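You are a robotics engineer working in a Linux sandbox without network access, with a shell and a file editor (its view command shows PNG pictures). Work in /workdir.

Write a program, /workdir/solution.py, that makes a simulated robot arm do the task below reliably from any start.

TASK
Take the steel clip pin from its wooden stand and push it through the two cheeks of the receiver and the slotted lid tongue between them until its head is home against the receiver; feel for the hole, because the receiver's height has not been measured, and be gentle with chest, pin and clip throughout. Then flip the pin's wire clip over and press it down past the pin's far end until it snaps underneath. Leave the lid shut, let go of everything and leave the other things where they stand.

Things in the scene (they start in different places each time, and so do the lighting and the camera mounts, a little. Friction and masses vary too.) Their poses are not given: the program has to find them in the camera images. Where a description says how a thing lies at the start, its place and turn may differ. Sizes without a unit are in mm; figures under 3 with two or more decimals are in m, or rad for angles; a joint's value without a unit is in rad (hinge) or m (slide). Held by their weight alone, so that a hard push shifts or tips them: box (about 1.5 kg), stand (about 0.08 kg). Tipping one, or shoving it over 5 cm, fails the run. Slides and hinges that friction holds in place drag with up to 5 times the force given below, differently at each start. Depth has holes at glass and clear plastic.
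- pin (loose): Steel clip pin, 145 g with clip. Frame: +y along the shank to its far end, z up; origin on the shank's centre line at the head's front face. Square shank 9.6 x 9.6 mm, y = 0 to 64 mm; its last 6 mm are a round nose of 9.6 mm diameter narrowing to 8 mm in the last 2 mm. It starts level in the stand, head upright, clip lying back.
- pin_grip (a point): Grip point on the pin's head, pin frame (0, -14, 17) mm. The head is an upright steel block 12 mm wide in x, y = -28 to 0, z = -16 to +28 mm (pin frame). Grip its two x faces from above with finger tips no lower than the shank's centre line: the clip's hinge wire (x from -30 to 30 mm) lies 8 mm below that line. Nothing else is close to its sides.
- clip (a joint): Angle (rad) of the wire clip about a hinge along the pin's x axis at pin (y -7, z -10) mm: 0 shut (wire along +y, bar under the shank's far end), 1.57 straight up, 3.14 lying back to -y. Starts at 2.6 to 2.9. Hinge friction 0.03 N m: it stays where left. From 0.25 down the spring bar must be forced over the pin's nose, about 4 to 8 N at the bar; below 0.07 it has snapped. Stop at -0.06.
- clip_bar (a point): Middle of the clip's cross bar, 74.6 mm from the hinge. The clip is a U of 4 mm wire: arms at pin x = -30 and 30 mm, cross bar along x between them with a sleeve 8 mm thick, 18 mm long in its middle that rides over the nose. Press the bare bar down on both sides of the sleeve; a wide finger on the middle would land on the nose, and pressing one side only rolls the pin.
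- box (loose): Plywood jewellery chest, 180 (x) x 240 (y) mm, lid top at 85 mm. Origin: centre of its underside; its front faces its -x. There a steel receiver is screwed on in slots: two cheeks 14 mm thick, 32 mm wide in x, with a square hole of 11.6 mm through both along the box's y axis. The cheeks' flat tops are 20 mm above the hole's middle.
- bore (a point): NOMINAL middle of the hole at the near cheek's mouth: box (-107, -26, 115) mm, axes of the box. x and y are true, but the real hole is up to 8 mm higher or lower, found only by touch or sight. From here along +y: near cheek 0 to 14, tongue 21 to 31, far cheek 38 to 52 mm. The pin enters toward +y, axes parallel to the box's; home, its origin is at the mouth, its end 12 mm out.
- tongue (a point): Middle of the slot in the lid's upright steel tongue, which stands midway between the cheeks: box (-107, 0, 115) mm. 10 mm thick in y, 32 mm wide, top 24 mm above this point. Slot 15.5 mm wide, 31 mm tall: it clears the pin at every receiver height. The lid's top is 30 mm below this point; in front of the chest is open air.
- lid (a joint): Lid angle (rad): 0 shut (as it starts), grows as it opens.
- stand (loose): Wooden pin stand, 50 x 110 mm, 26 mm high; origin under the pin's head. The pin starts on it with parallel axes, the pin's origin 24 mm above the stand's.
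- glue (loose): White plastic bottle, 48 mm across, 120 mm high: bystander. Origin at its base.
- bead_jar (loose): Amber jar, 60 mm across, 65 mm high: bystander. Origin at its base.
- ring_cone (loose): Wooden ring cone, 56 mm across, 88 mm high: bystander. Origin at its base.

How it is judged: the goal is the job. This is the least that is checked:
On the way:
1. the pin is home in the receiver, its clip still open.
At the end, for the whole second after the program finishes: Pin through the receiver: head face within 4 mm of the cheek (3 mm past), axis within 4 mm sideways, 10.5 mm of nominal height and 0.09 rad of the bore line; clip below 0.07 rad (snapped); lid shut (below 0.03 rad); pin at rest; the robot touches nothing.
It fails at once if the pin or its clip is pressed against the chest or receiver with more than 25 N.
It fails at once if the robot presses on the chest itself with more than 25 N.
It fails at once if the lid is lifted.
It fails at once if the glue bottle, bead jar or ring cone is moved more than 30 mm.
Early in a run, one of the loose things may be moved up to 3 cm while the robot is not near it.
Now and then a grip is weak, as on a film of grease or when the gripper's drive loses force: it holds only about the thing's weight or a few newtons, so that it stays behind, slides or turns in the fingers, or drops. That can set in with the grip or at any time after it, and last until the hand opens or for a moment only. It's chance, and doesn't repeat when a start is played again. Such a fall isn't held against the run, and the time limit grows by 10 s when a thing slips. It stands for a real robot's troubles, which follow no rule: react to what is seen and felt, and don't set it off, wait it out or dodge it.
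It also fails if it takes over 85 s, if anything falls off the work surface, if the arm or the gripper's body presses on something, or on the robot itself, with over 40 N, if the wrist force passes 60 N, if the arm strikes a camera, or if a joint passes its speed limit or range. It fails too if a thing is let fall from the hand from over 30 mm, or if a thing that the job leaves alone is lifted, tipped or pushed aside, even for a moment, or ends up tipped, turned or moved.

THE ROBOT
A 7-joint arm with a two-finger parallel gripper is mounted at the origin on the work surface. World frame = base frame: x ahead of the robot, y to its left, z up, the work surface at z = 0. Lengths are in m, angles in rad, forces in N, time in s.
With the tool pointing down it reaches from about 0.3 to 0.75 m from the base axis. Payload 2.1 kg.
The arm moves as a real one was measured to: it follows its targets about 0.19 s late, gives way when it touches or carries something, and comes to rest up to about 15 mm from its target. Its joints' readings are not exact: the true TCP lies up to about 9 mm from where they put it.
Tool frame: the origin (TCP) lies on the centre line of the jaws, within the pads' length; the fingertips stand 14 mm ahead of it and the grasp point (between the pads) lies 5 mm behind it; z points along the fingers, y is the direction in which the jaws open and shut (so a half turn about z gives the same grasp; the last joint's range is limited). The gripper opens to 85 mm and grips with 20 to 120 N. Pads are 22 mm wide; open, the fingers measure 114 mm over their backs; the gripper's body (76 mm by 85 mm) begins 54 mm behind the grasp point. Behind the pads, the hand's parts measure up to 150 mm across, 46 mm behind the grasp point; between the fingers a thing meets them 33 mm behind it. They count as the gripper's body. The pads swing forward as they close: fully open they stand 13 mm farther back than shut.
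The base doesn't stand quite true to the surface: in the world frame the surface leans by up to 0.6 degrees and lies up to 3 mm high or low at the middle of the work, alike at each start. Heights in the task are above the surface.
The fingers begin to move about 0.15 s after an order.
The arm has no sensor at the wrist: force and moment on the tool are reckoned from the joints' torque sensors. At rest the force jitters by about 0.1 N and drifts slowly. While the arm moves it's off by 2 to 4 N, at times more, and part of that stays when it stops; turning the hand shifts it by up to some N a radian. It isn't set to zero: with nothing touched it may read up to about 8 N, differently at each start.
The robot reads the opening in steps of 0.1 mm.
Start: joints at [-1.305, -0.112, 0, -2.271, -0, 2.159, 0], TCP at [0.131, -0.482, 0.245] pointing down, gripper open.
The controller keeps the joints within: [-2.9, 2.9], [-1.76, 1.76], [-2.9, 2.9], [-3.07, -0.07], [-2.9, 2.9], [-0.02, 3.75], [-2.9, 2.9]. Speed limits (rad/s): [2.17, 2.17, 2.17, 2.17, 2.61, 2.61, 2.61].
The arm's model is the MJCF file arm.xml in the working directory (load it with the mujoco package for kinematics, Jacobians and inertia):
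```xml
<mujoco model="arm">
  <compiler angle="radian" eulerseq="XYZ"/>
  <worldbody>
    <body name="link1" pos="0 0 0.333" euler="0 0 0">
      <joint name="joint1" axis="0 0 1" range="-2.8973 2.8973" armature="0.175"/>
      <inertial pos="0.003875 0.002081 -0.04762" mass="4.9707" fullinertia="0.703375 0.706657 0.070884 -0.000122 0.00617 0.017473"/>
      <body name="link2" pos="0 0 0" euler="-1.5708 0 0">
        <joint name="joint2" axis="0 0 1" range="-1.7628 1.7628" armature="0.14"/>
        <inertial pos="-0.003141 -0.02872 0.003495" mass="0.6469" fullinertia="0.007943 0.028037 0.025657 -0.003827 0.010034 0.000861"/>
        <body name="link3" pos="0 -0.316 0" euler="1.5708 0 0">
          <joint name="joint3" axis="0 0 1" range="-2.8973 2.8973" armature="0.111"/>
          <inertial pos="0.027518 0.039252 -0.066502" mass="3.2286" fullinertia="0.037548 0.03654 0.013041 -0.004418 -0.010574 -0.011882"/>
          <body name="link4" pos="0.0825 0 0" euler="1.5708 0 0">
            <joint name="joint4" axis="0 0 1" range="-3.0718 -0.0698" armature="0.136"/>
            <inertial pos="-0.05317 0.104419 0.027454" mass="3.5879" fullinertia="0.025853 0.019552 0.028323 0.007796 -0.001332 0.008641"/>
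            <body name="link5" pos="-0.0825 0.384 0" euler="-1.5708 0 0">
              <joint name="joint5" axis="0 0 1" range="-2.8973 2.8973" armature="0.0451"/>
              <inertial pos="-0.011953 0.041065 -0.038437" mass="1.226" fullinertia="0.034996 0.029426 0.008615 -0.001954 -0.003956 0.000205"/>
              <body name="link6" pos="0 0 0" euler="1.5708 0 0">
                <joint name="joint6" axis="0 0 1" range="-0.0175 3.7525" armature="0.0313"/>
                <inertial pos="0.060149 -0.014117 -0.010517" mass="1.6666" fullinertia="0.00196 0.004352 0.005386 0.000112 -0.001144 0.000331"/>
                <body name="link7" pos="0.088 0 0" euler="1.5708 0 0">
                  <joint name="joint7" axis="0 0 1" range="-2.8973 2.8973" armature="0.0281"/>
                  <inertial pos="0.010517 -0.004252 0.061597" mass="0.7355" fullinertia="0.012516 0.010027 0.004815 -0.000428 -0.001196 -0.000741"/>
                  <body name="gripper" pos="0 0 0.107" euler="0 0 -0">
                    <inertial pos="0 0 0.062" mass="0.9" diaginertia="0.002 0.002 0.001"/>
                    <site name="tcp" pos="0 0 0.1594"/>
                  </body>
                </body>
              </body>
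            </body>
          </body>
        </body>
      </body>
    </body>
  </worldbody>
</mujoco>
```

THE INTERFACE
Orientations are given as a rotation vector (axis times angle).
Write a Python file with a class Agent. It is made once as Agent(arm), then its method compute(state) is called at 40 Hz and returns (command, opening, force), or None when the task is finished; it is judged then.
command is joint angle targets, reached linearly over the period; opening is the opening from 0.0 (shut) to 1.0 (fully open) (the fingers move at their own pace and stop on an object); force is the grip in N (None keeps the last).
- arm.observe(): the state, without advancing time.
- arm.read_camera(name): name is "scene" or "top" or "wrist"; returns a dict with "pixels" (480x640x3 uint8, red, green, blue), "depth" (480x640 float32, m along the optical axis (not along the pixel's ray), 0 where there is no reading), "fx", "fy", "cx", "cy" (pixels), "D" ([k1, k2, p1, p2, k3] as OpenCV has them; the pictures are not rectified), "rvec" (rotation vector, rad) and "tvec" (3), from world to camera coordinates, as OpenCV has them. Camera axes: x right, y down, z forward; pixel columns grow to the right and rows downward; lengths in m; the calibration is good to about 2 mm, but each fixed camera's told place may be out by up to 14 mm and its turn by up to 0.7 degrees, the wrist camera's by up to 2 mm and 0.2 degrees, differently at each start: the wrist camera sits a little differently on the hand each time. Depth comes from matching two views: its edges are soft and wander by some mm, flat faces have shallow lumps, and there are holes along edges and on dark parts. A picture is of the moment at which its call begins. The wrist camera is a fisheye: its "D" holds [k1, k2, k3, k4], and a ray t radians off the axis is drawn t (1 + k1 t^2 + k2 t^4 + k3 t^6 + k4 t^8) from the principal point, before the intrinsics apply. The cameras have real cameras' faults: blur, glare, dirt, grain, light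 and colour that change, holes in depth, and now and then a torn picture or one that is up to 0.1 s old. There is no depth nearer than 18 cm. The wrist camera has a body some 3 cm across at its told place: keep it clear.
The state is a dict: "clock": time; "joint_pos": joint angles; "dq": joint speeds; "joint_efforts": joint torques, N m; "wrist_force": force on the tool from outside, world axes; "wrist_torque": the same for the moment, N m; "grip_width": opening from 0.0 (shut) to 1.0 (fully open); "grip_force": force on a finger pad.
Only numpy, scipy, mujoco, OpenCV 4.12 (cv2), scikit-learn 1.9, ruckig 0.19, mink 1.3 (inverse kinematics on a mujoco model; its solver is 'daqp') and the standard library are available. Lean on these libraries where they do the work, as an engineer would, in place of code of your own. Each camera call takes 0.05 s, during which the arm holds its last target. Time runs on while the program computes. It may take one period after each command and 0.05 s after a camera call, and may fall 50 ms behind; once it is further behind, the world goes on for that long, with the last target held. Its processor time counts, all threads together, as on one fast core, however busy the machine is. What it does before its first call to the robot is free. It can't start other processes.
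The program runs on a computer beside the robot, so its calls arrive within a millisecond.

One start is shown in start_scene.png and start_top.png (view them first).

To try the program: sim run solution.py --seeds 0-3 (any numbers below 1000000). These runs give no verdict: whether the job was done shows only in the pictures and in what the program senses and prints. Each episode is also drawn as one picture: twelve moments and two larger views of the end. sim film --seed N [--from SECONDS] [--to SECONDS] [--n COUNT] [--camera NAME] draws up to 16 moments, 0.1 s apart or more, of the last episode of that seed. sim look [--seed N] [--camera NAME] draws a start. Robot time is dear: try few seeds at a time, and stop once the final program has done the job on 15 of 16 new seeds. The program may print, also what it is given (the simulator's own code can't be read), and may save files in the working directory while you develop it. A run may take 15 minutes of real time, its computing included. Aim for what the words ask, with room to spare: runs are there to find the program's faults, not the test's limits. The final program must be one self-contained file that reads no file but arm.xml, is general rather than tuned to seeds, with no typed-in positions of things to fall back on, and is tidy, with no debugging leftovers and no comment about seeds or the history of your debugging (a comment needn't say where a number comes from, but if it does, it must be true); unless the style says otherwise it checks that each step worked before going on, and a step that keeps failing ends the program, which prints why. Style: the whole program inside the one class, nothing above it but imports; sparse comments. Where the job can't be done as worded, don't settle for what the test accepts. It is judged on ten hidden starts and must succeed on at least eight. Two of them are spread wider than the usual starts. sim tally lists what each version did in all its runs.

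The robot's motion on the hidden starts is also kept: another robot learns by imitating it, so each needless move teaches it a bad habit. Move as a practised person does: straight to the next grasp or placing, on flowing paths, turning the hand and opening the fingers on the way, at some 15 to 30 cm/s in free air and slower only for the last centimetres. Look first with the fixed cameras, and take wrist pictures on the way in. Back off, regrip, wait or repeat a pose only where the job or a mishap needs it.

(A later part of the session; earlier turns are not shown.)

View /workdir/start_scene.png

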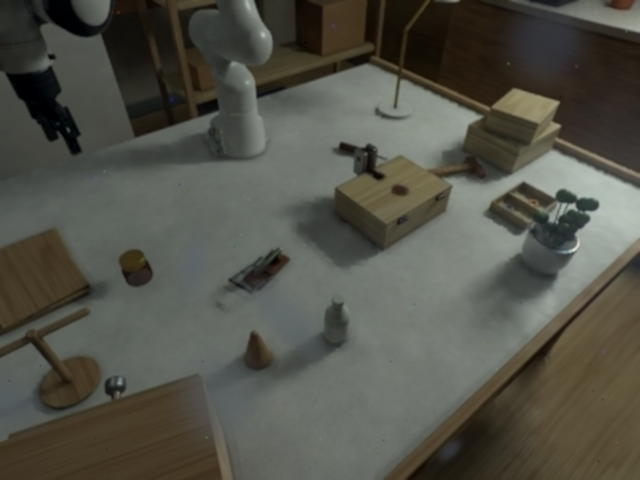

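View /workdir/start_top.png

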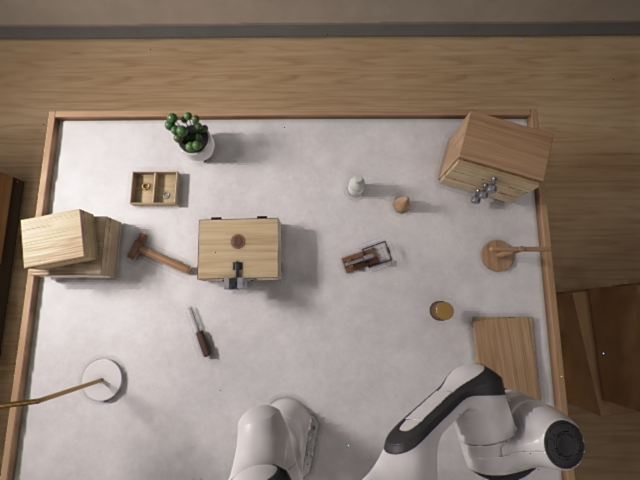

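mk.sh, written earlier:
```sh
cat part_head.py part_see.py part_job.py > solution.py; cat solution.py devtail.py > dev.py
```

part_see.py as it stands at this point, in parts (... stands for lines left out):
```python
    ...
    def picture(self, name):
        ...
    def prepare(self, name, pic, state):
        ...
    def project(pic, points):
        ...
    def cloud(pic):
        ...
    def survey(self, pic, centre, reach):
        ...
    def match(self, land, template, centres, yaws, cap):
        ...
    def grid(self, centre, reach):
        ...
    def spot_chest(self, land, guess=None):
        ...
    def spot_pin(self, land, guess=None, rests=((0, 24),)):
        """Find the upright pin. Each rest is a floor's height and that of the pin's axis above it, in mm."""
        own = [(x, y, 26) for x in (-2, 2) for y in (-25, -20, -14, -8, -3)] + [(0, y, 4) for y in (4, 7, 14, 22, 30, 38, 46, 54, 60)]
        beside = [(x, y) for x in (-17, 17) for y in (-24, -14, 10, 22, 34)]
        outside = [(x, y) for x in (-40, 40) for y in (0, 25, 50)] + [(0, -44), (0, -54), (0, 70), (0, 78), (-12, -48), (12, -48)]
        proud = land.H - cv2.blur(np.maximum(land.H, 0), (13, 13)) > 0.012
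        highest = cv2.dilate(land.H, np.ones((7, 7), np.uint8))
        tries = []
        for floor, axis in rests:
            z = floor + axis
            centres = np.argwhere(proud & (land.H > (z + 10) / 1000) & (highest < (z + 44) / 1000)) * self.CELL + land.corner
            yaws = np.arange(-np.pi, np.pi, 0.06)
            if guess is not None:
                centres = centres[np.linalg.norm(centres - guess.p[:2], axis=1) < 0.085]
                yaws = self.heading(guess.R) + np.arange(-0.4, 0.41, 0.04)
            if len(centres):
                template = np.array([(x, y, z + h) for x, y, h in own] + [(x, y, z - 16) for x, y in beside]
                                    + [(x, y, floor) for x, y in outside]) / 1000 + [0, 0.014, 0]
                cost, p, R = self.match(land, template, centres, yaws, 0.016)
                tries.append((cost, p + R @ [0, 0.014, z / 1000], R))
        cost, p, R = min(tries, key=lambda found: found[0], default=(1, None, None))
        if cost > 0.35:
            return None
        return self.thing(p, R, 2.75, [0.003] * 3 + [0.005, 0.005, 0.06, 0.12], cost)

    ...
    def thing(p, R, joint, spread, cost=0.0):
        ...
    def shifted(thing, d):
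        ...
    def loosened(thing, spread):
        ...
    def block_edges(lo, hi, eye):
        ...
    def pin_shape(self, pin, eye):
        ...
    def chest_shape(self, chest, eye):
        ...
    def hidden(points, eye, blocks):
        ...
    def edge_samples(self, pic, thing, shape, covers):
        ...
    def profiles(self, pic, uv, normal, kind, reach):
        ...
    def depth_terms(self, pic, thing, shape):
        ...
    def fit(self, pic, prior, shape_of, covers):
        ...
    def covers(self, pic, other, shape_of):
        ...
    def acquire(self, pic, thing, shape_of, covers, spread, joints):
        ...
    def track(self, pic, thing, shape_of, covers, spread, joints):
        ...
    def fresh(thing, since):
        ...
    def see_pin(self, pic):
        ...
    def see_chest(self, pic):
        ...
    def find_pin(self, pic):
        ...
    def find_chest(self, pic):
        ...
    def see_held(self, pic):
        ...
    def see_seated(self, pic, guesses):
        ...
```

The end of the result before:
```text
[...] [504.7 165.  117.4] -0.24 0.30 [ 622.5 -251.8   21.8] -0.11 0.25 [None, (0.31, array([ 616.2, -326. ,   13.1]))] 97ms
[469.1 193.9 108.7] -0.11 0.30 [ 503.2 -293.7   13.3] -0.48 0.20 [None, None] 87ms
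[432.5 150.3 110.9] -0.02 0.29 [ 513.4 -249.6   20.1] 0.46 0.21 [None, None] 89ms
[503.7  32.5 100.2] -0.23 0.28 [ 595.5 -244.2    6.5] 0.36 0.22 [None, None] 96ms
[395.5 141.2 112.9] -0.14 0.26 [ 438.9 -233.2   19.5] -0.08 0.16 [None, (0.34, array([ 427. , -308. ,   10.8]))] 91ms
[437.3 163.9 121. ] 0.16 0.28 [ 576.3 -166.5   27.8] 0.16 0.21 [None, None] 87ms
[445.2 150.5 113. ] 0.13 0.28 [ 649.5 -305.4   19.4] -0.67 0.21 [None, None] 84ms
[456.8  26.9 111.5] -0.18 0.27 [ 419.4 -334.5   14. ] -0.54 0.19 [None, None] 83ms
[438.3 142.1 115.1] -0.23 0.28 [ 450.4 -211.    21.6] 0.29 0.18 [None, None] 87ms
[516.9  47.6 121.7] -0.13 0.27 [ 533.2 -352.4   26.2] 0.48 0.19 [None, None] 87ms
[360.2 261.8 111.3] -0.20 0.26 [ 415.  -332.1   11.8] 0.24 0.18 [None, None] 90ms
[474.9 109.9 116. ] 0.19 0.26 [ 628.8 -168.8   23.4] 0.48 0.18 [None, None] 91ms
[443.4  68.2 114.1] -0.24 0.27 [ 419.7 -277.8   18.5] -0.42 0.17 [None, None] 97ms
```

```bash
cd /workdir; sed -i 's/if cost > 0.35:/if cost > 0.4:/' part_see.py; sh mk.sh; cat > faulttail.py <<'E'

Dev=Agent
class Agent(Dev):
    t0=None
    def compute(s,st):
        r=super().compute(st)
        if r is None: return r
        if s.t0 is None and s.chest and s.pin and (WHEN): s.t0=st['clock'];print('fault at',s.t0)
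        if s.t0 is not None and st['clock']<s.t0+SPAN: return r[0],OPEN/85,20.
        return r
E
mkf(){ (cat dev.py; sed "s/WHEN/$2/;s/SPAN/$3/;s/OPEN/$4/" faulttail.py) > $1; }
mkf f_drop.py "s.held and -.2<s.pin_in_hole()[0][1]<-.15 and s.p[2]>.16" .35 15
mkf f_stay.py "s.held" .75 14
mkf f_part.py "s.held and s.depth_in()>.02" .3 14
rm d/r_* d/p_*; sim run f_drop.py --seeds 10; sim run f_stay.py --seeds 11; sim run f_part.py --seeds 12
```

```text
seed 10: ran (28.13 s, 0.13 s of it while the program computed)
  peaks (forces smoothed over 0.04 s; joint_speed as a share of its limit): {'wrist_N': 13.42, 'joint_speed': 0.56}
  printed:
    fault at 5.3
    Stopped: the clip would not snap
    d/r_62721286421.pkl  first_look@0.0 approach@0.1 approach/descend@1.6 seat/grasp@2.0 seat/carry@3.4 seat/release@5.9 seat/search@6.3 seat/search/descend@7.3 seat/grasp@7.8 seat/carry@9.2 seat/insert@11.9 seat/release@15.3 seat/leave_head@15.8 close_clip/flip@16.0 close_clip/inspect@17.7 close_clip/flip/rise_clear@18.5 close_clip/flip@19.0 close_clip/inspect@20.4 close_clip/flip/rise_clear@21.2 close_clip/flip@21.7 close_clip/inspect@23.2 close_clip/flip/rise_clear@24.0 close_clip/flip@24.5 close_clip/inspect@25.9 @26.7
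    end: pin [-0.4 -0.3 -1.3] [25.9  1.2 -3.8] clip 3.190 cost 0.16 dz 0.2 | at home [array([-0.2,  0.3,  0.7])] slips 1 misses 1 mingrip 0 worst cost {'pin_shape': 0.2, 'chest_shape': 0.23}
seed 10 drawn, picture: /workdir/pics/film_29_10.png
1 run
seed 11: ran (24.77 s, 0.12 s of it while the program computed)
  peaks (forces smoothed over 0.04 s; joint_speed as a share of its limit): {'wrist_N': 5.54, 'joint_speed': 0.53}
  printed:
    fault at 3.8
    d/r_71737280029.pkl  first_look@0.0 approach@0.1 approach/descend@1.9 seat/grasp@2.4 seat/carry@3.8 seat/set_down@4.2 seat/release@4.8 seat/search@5.2 seat/search/descend@6.2 seat/grasp@6.8 seat/carry@8.2 seat/insert@11.5 seat/release@14.9 seat/leave_head@15.3 close_clip/flip@15.6 close_clip/snap@19.4 close_clip/inspect@22.6 @23.4
    end: pin [-0.2  0.6 -0.1] [31.6  0.7 -0.4] clip -0.065 cost 0.09 dz -5.7 | at home [array([-0.2,  0.1, -0.2])] slips 1 misses 0 mingrip 0 worst cost {'pin_shape': 0.16, 'chest_shape': 0.12}
seed 11 drawn, picture: /workdir/pics/film_30_11.png
1 run
seed 12: ran (25.57 s, 0.22 s of it while the program computed)
  peaks (forces smoothed over 0.04 s; joint_speed as a share of its limit): {'wrist_N': 11.77, 'joint_speed': 0.53}
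  printed:
    fault at 9.35
    d/r_93338711766.pkl  first_look@0.0 approach@0.2 approach/descend@1.6 seat/grasp@2.1 seat/carry@3.5 seat/insert@7.8 seat/insert/feel@10.0 seat/release@10.2 seat/leave_head@10.6 seat/back_to_head@11.0 seat/grasp@11.1 seat/insert@12.7 seat/insert/feel@13.7 seat/insert@14.7 seat/release@15.6 seat/leave_head@16.1 close_clip/flip@16.4 close_clip/snap@20.2 close_clip/inspect@23.3 @24.1
    end: pin [ 0.7  0.1 -0.6] [16.5 -1.  -3.5] clip -0.044 cost 0.08 dz -2.3 | at home [array([ 0.9, -0.3, -1.1])] slips 0 misses 2 mingrip 0 worst cost {'pin_shape': 0.32, 'chest_shape': 0.17}
seed 12 drawn, picture: /workdir/pics/film_31_12.png
1 run
```

```bash
cd /workdir; python an.py 93338711766 9 16.5 | cut -c1-150; cp p.png p2.png; python an.py 62721286421 6 19 | cut -c1-150 | grep -v -e held -e 'insert'; python an.py 62721286421 15.5 19 >/dev/null
```

View /workdir/p.png

View /workdir/p2.png

```text
27  9.25 seat/insert  ches [345.  259.1 117. ] [  -2.7   -8.7 -142.9] j -1.9 c 0.11 sd [0.1 0.1 0.3 1.5 1.3 1.5 0.3] hole z 115.1
27  9.25 seat/insert  held [  0.1  14.6 -17.5] [-11.1   0.2  -2.3] j 2606.4 c 0.13 sd [ 0.1  0.3  0.6 10.6  1.9  1.8 19.6]
28  9.65 seat/insert  ches [345.4 259.  117.3] [  -0.8   -8.7 -143.2] j -1.8 c 0.17 sd [0.1 0.1 0.3 1.4 1.4 1.7 0.4] hole z 115.5
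28  9.65 seat/insert  held [  0.1  15.5 -18.6] [ 0.1  0.1 -1.3] j 2611.6 c 0.36 sd [ 0.1  0.4  0.8 12.   1.9  1.9 19.9]
29 10.15 seat/insert/ held [  0.1  13.2 -14.1] [-63.2  -0.   -1.6] j 2609.9 c 0.43 sd [ 0.1  0.3  0.6 14.6  2.   2.  20. ]
30 10.62 seat/leave_h ches [345.5 258.9 117.3] [  -0.2   -9.  -143.3] j -1.7 c 0.16 sd [0.1 0.1 0.3 1.3 1.4 1.5 0.4] hole z 115.6
30 10.62 seat/leave_h pin_ [339.9 227.8 111.1] [ 181.   -15.2 -144.2] j 2611.0 c 0.52 sd [ 0.2  0.7  1.3 30.2 11.1  5.6 30. ]
31 10.78 seat/leave_h ches [345.6 258.9 117.3] [   0.2   -9.2 -143.3] j -1.7 c 0.20 sd [0.1 0.1 0.2 1.1 1.3 1.4 0.3] hole z 115.7
31 10.78 seat/leave_h pin_ [340.1 227.7 111.1] [ 187.9  -19.4 -141.1] j 2611.1 c 0.46 sd [ 0.2  0.7  1.3 30.2 11.2  6.  30. ]
32 10.93 seat/leave_h ches [345.7 258.8 117.4] [   0.8   -9.2 -143.3] j -1.6 c 0.16 sd [0.1 0.1 0.2 1.1 1.3 1.5 0.3] hole z 115.7
32 10.93 seat/leave_h pin_ [339.9 224.  110.1] [ 105.6  -17.9 -136.2] j 2611.6 c 0.28 sd [ 0.2  0.6  1.1 22.2 10.2  6.4 30. ]
33 11.18 seat/grasp   ches [346.  257.9 117.2] [   0.6   -9.4 -144.4] j -1.4 c 0.16 sd [0.2 0.1 0.3 1.4 1.6 1.7 0.6] hole z 115.8
33 11.18 seat/grasp   pin_ [339.6 221.2 106.8] [ 174.9  -25.4 -142. ] j 2673.3 c 0.18 sd [ 0.2  0.3  0.7 11.   8.1  5.4 17.5]
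34 11.43 seat/grasp   ches [345.7 257.8 117.1] [   0.5   -8.8 -145. ] j -1.2 c 0.14 sd [0.2 0.1 0.3 1.3 1.5 1.6 0.5] hole z 115.9
34 11.43 seat/grasp   pin_ [339.6 221.  106.9] [ 168.5  -26.5 -140.2] j 2695.9 c 0.19 sd [ 0.1  0.3  0.6 10.2  7.4  4.9 16.9]
35 11.68 seat/grasp   ches [345.1 258.7 117. ] [   0.8   -9.2 -143.7] j -1.3 c 0.14 sd [0.1 0.1 0.3 1.4 1.5 1.6 0.5] hole z 115.7
35 11.68 seat/grasp   pin_ [339.  222.1 107.1] [ 153.9  -21.3 -139.9] j 2687.5 c 0.14 sd [ 0.1  0.3  0.9 13.7  6.8  4.7 20.5]
36 12.60 seat/grasp   ches [344.2 260.  116.9] [   1.8   -9.2 -142.3] j -1.9 c 0.10 sd [0.1 0.1 0.3 1.4 1.6 1.6 0.4] hole z 115.0
36 12.60 seat/grasp   pin_ [338.6 223.6 106.7] [ 156.7  -24.6 -136.1] j 2689.2 c 0.15 sd [ 0.1  0.2  0.6 12.1  6.2  4.4 28.7]
37 13.00 seat/insert  ches [344.3 259.8 116.9] [   1.5   -9.1 -142.3] j -1.9 c 0.14 sd [0.1 0.1 0.3 1.2 1.4 1.5 0.4] hole z 115.1
37 13.00 seat/insert  held [ -0.3  16.2 -18.1] [-5.8 -3.5  3.1] j 2687.5 c 0.21 sd [ 0.1  0.3  0.6 12.2  1.9  1.8 19.6]
38 13.40 seat/insert  ches [345.5 259.  117.2] [   1.7   -9.3 -143.3] j -1.8 c 0.15 sd [0.1 0.1 0.3 1.2 1.4 1.7 0.4] hole z 115.4
38 13.40 seat/insert  held [ -0.4  16.3 -18.1] [ 1.3 -3.4  3.5] j 2687.2 c 0.21 sd [ 0.1  0.3  0.6 11.9  1.9  1.8 19.6]
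39 13.90 seat/insert/ held [ -0.4  16.5 -17.9] [ 4.5 -3.6  3.4] j 2688.2 c 0.13 sd [ 0.1  0.3  0.6 12.2  1.9  1.8 19.6]
40 14.40 seat/insert/ held [ -0.4  16.2 -18. ] [-4.1 -3.5  3.5] j 2687.8 c 0.10 sd [ 0.1  0.3  0.6 11.4  1.9  1.8 19.6]
41 14.80 seat/insert  ches [345.9 258.8 117.3] [   1.8   -9.9 -144.3] j -1.7 c 0.12 sd [0.1 0.1 0.3 1.2 1.4 1.6 0.4] hole z 115.6
41 14.80 seat/insert  held [ -0.4  16.4 -17.9] [ 1.8 -3.5  3.6] j 2688.1 c 0.10 sd [ 0.1  0.3  0.6 12.2  1.9  1.9 19.6]
42 15.20 seat/insert  ches [346.1 258.8 117.4] [   2.1   -9.9 -144. ] j -1.8 c 0.16 sd [0.1 0.1 0.3 1.2 1.4 1.6 0.4] hole z 115.6
42 15.20 seat/insert  held [ -0.4  16.2 -17.8] [24.5 -3.5  3.3] j 2686.1 c 0.07 sd [ 0.1  0.2  0.5  9.6  1.9  1.9 19.5]
43 15.62 seat/insert  ches [346.3 258.8 117.4] [   2.3  -10.1 -143.7] j -1.8 c 0.16 sd [0.1 0.1 0.2 1.1 1.3 1.6 0.3] hole z 115.6
44 16.10 seat/leave_h ches [346.2 258.7 117.4] [   2.1  -10.2 -143.7] j -1.8 c 0.15 sd [0.1 0.1 0.2 1.1 1.2 1.4 0.3] hole z 115.6
44 16.10 seat/leave_h pin_ [346.9 258.1 114.7] [  33.2   -8.2 -142.6] j 2688.0 c 0.13 sd [ 0.2  0.2  0.4  7.7  7.   4.3 29.8]
45 16.25 seat/leave_h ches [346.3 258.7 117.4] [   2.   -10.4 -143.6] j -1.9 c 0.16 sd [0.1 0.1 0.2 1.  1.2 1.4 0.3] hole z 115.6
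45 16.25 seat/leave_h pin_ [347.  258.1 114.7] [  34.6   -8.8 -142.8] j 2686.5 c 0.10 sd [ 0.2  0.2  0.4  7.7  7.2  4.3 29.8]
18  7.28 seat/search  pin_ [430.8 -77.3  14.6] [   2.9  -18.5 -619.5] j 3145.3 c 0.06 sd [ 0.2  0.2  0.5 12.2 11.4  3.9 22.5]
19  7.47 seat/search/ pin_ [431.1 -76.3  14.5] [  -2.8  -16.  -619.9] j 3158.0 c 0.04 sd [ 0.2  0.2  0.4  8.7  8.   3.1 15.3]
20  7.67 seat/search/ pin_ [431.4 -75.4  14.6] [  -4.8  -14.9 -620.7] j 3161.1 c 0.05 sd [ 0.2  0.2  0.4  7.   6.4  3.  12.1]
21  7.92 seat/grasp   pin_ [432.2 -74.3  14.6] [  -3.7   -8.6 -619.4] j 3160.7 c 0.08 sd [0.1 0.2 0.4 5.9 5.3 3.2 9.9]
22  8.18 seat/grasp   pin_ [432.6 -73.5  14.4] [  -3.7   -5.8 -618.1] j 3162.7 c 0.09 sd [0.1 0.2 0.4 5.2 4.5 2.8 8.4]
23  8.43 seat/grasp   pin_ [432.7 -73.2  14.2] [  -3.8   -3.5 -617.1] j 3163.6 c 0.07 sd [0.1 0.2 0.4 4.6 4.  2.6 7.4]
24  9.20 seat/grasp   pin_ [431.6 -72.2  14.1] [  -5.3   -2.3 -615.9] j 3164.2 c 0.10 sd [0.1 0.2 0.4 4.1 4.3 3.2 6.6]
30 10.85 seat/carry   ches [458.4   3.1 112.5] [  -7.7    2.2 -154.6] j -0.0 c 0.03 sd [0.1 0.3 0.5 3.9 2.7 2.5 0.5] hole z 112.5
31 11.07 seat/carry   ches [459.1   3.5 112.7] [  -8.9    3.4 -157.4] j 0.0 c 0.01 sd [0.1 0.2 0.4 3.2 2.  2.  0.4] hole z 112.7
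32 11.30 seat/carry   ches [459.8   3.9 112.9] [  -9.9    3.4 -157. ] j 0.1 c 0.00 sd [0.1 0.2 0.3 2.7 1.7 1.8 0.4] hole z 113.0
33 11.53 seat/carry   ches [460.4   4.4 113. ] [ -10.7    2.8 -156.9] j 0.2 c 0.02 sd [0.1 0.2 0.3 2.3 1.5 1.7 0.3] hole z 113.2
34 11.75 seat/carry   ches [460.8   4.5 113.2] [  -9.7    1.8 -156.5] j 0.2 c 0.02 sd [0.1 0.1 0.3 1.9 1.4 1.5 0.3] hole z 113.4
43 15.78 seat/leave_h ches [463.    4.2 114.4] [  -5.    -0.6 -159.8] j 0.2 c 0.06 sd [0.1 0.1 0.3 1.1 1.3 1.4 0.3] hole z 114.5
43 15.78 seat/leave_h pin_ [462.6   3.8 113.4] [  31.1   -1.4 -161.6] j 3179.0 c 0.02 sd [0.1 0.2 0.3 6.5 5.2 3.7 9.7]
44 15.93 seat/leave_h ches [463.1   4.3 114.4] [  -5.2   -1.  -159.9] j 0.3 c 0.06 sd [0.1 0.1 0.2 1.1 1.2 1.4 0.3] hole z 114.7
44 15.93 seat/leave_h pin_ [462.7   3.9 113.6] [  30.5   -1.4 -161.5] j 3179.8 c 0.02 sd [0.1 0.2 0.4 6.6 5.2 3.7 9.8]
45 16.32 close_clip/f ches [462.7   3.1 114.6] [  -6.2   -2.  -158.8] j 0.4 c 0.31 sd [0.1 0.2 0.3 1.4 1.5 1.7 0.6] hole z 115.1
45 16.32 close_clip/f ches [463.2   2.9 114.9] [  -7.7   -0.5 -157.2] j 6.2 c 0.23 sd [0.1 0.2 0.4 2.2 2.6 1.8 1. ] hole z 121.1
45 16.32 close_clip/f pin_ [462.1   1.2 114.8] [  28.5   -2.  -160.9] j 3184.2 c 0.09 sd [ 0.1  0.2  0.4  7.6  5.3  4.3 11.7]
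46 18.43 close_clip/i ches [457.5   5.3 112. ] [  -4.2    0.3 -155.5] j 0.3 c 0.10 sd [0.1 0.3 0.3 2.2 2.1 2.3 0.3] hole z 112.3
46 18.43 close_clip/i pin_ [457.1   4.9 111.1] [  23.     4.7 -158.3] j 3192.4 c 0.14 sd [ 0.2  0.2  0.4  7.6  5.9  4.1 12.1]
```

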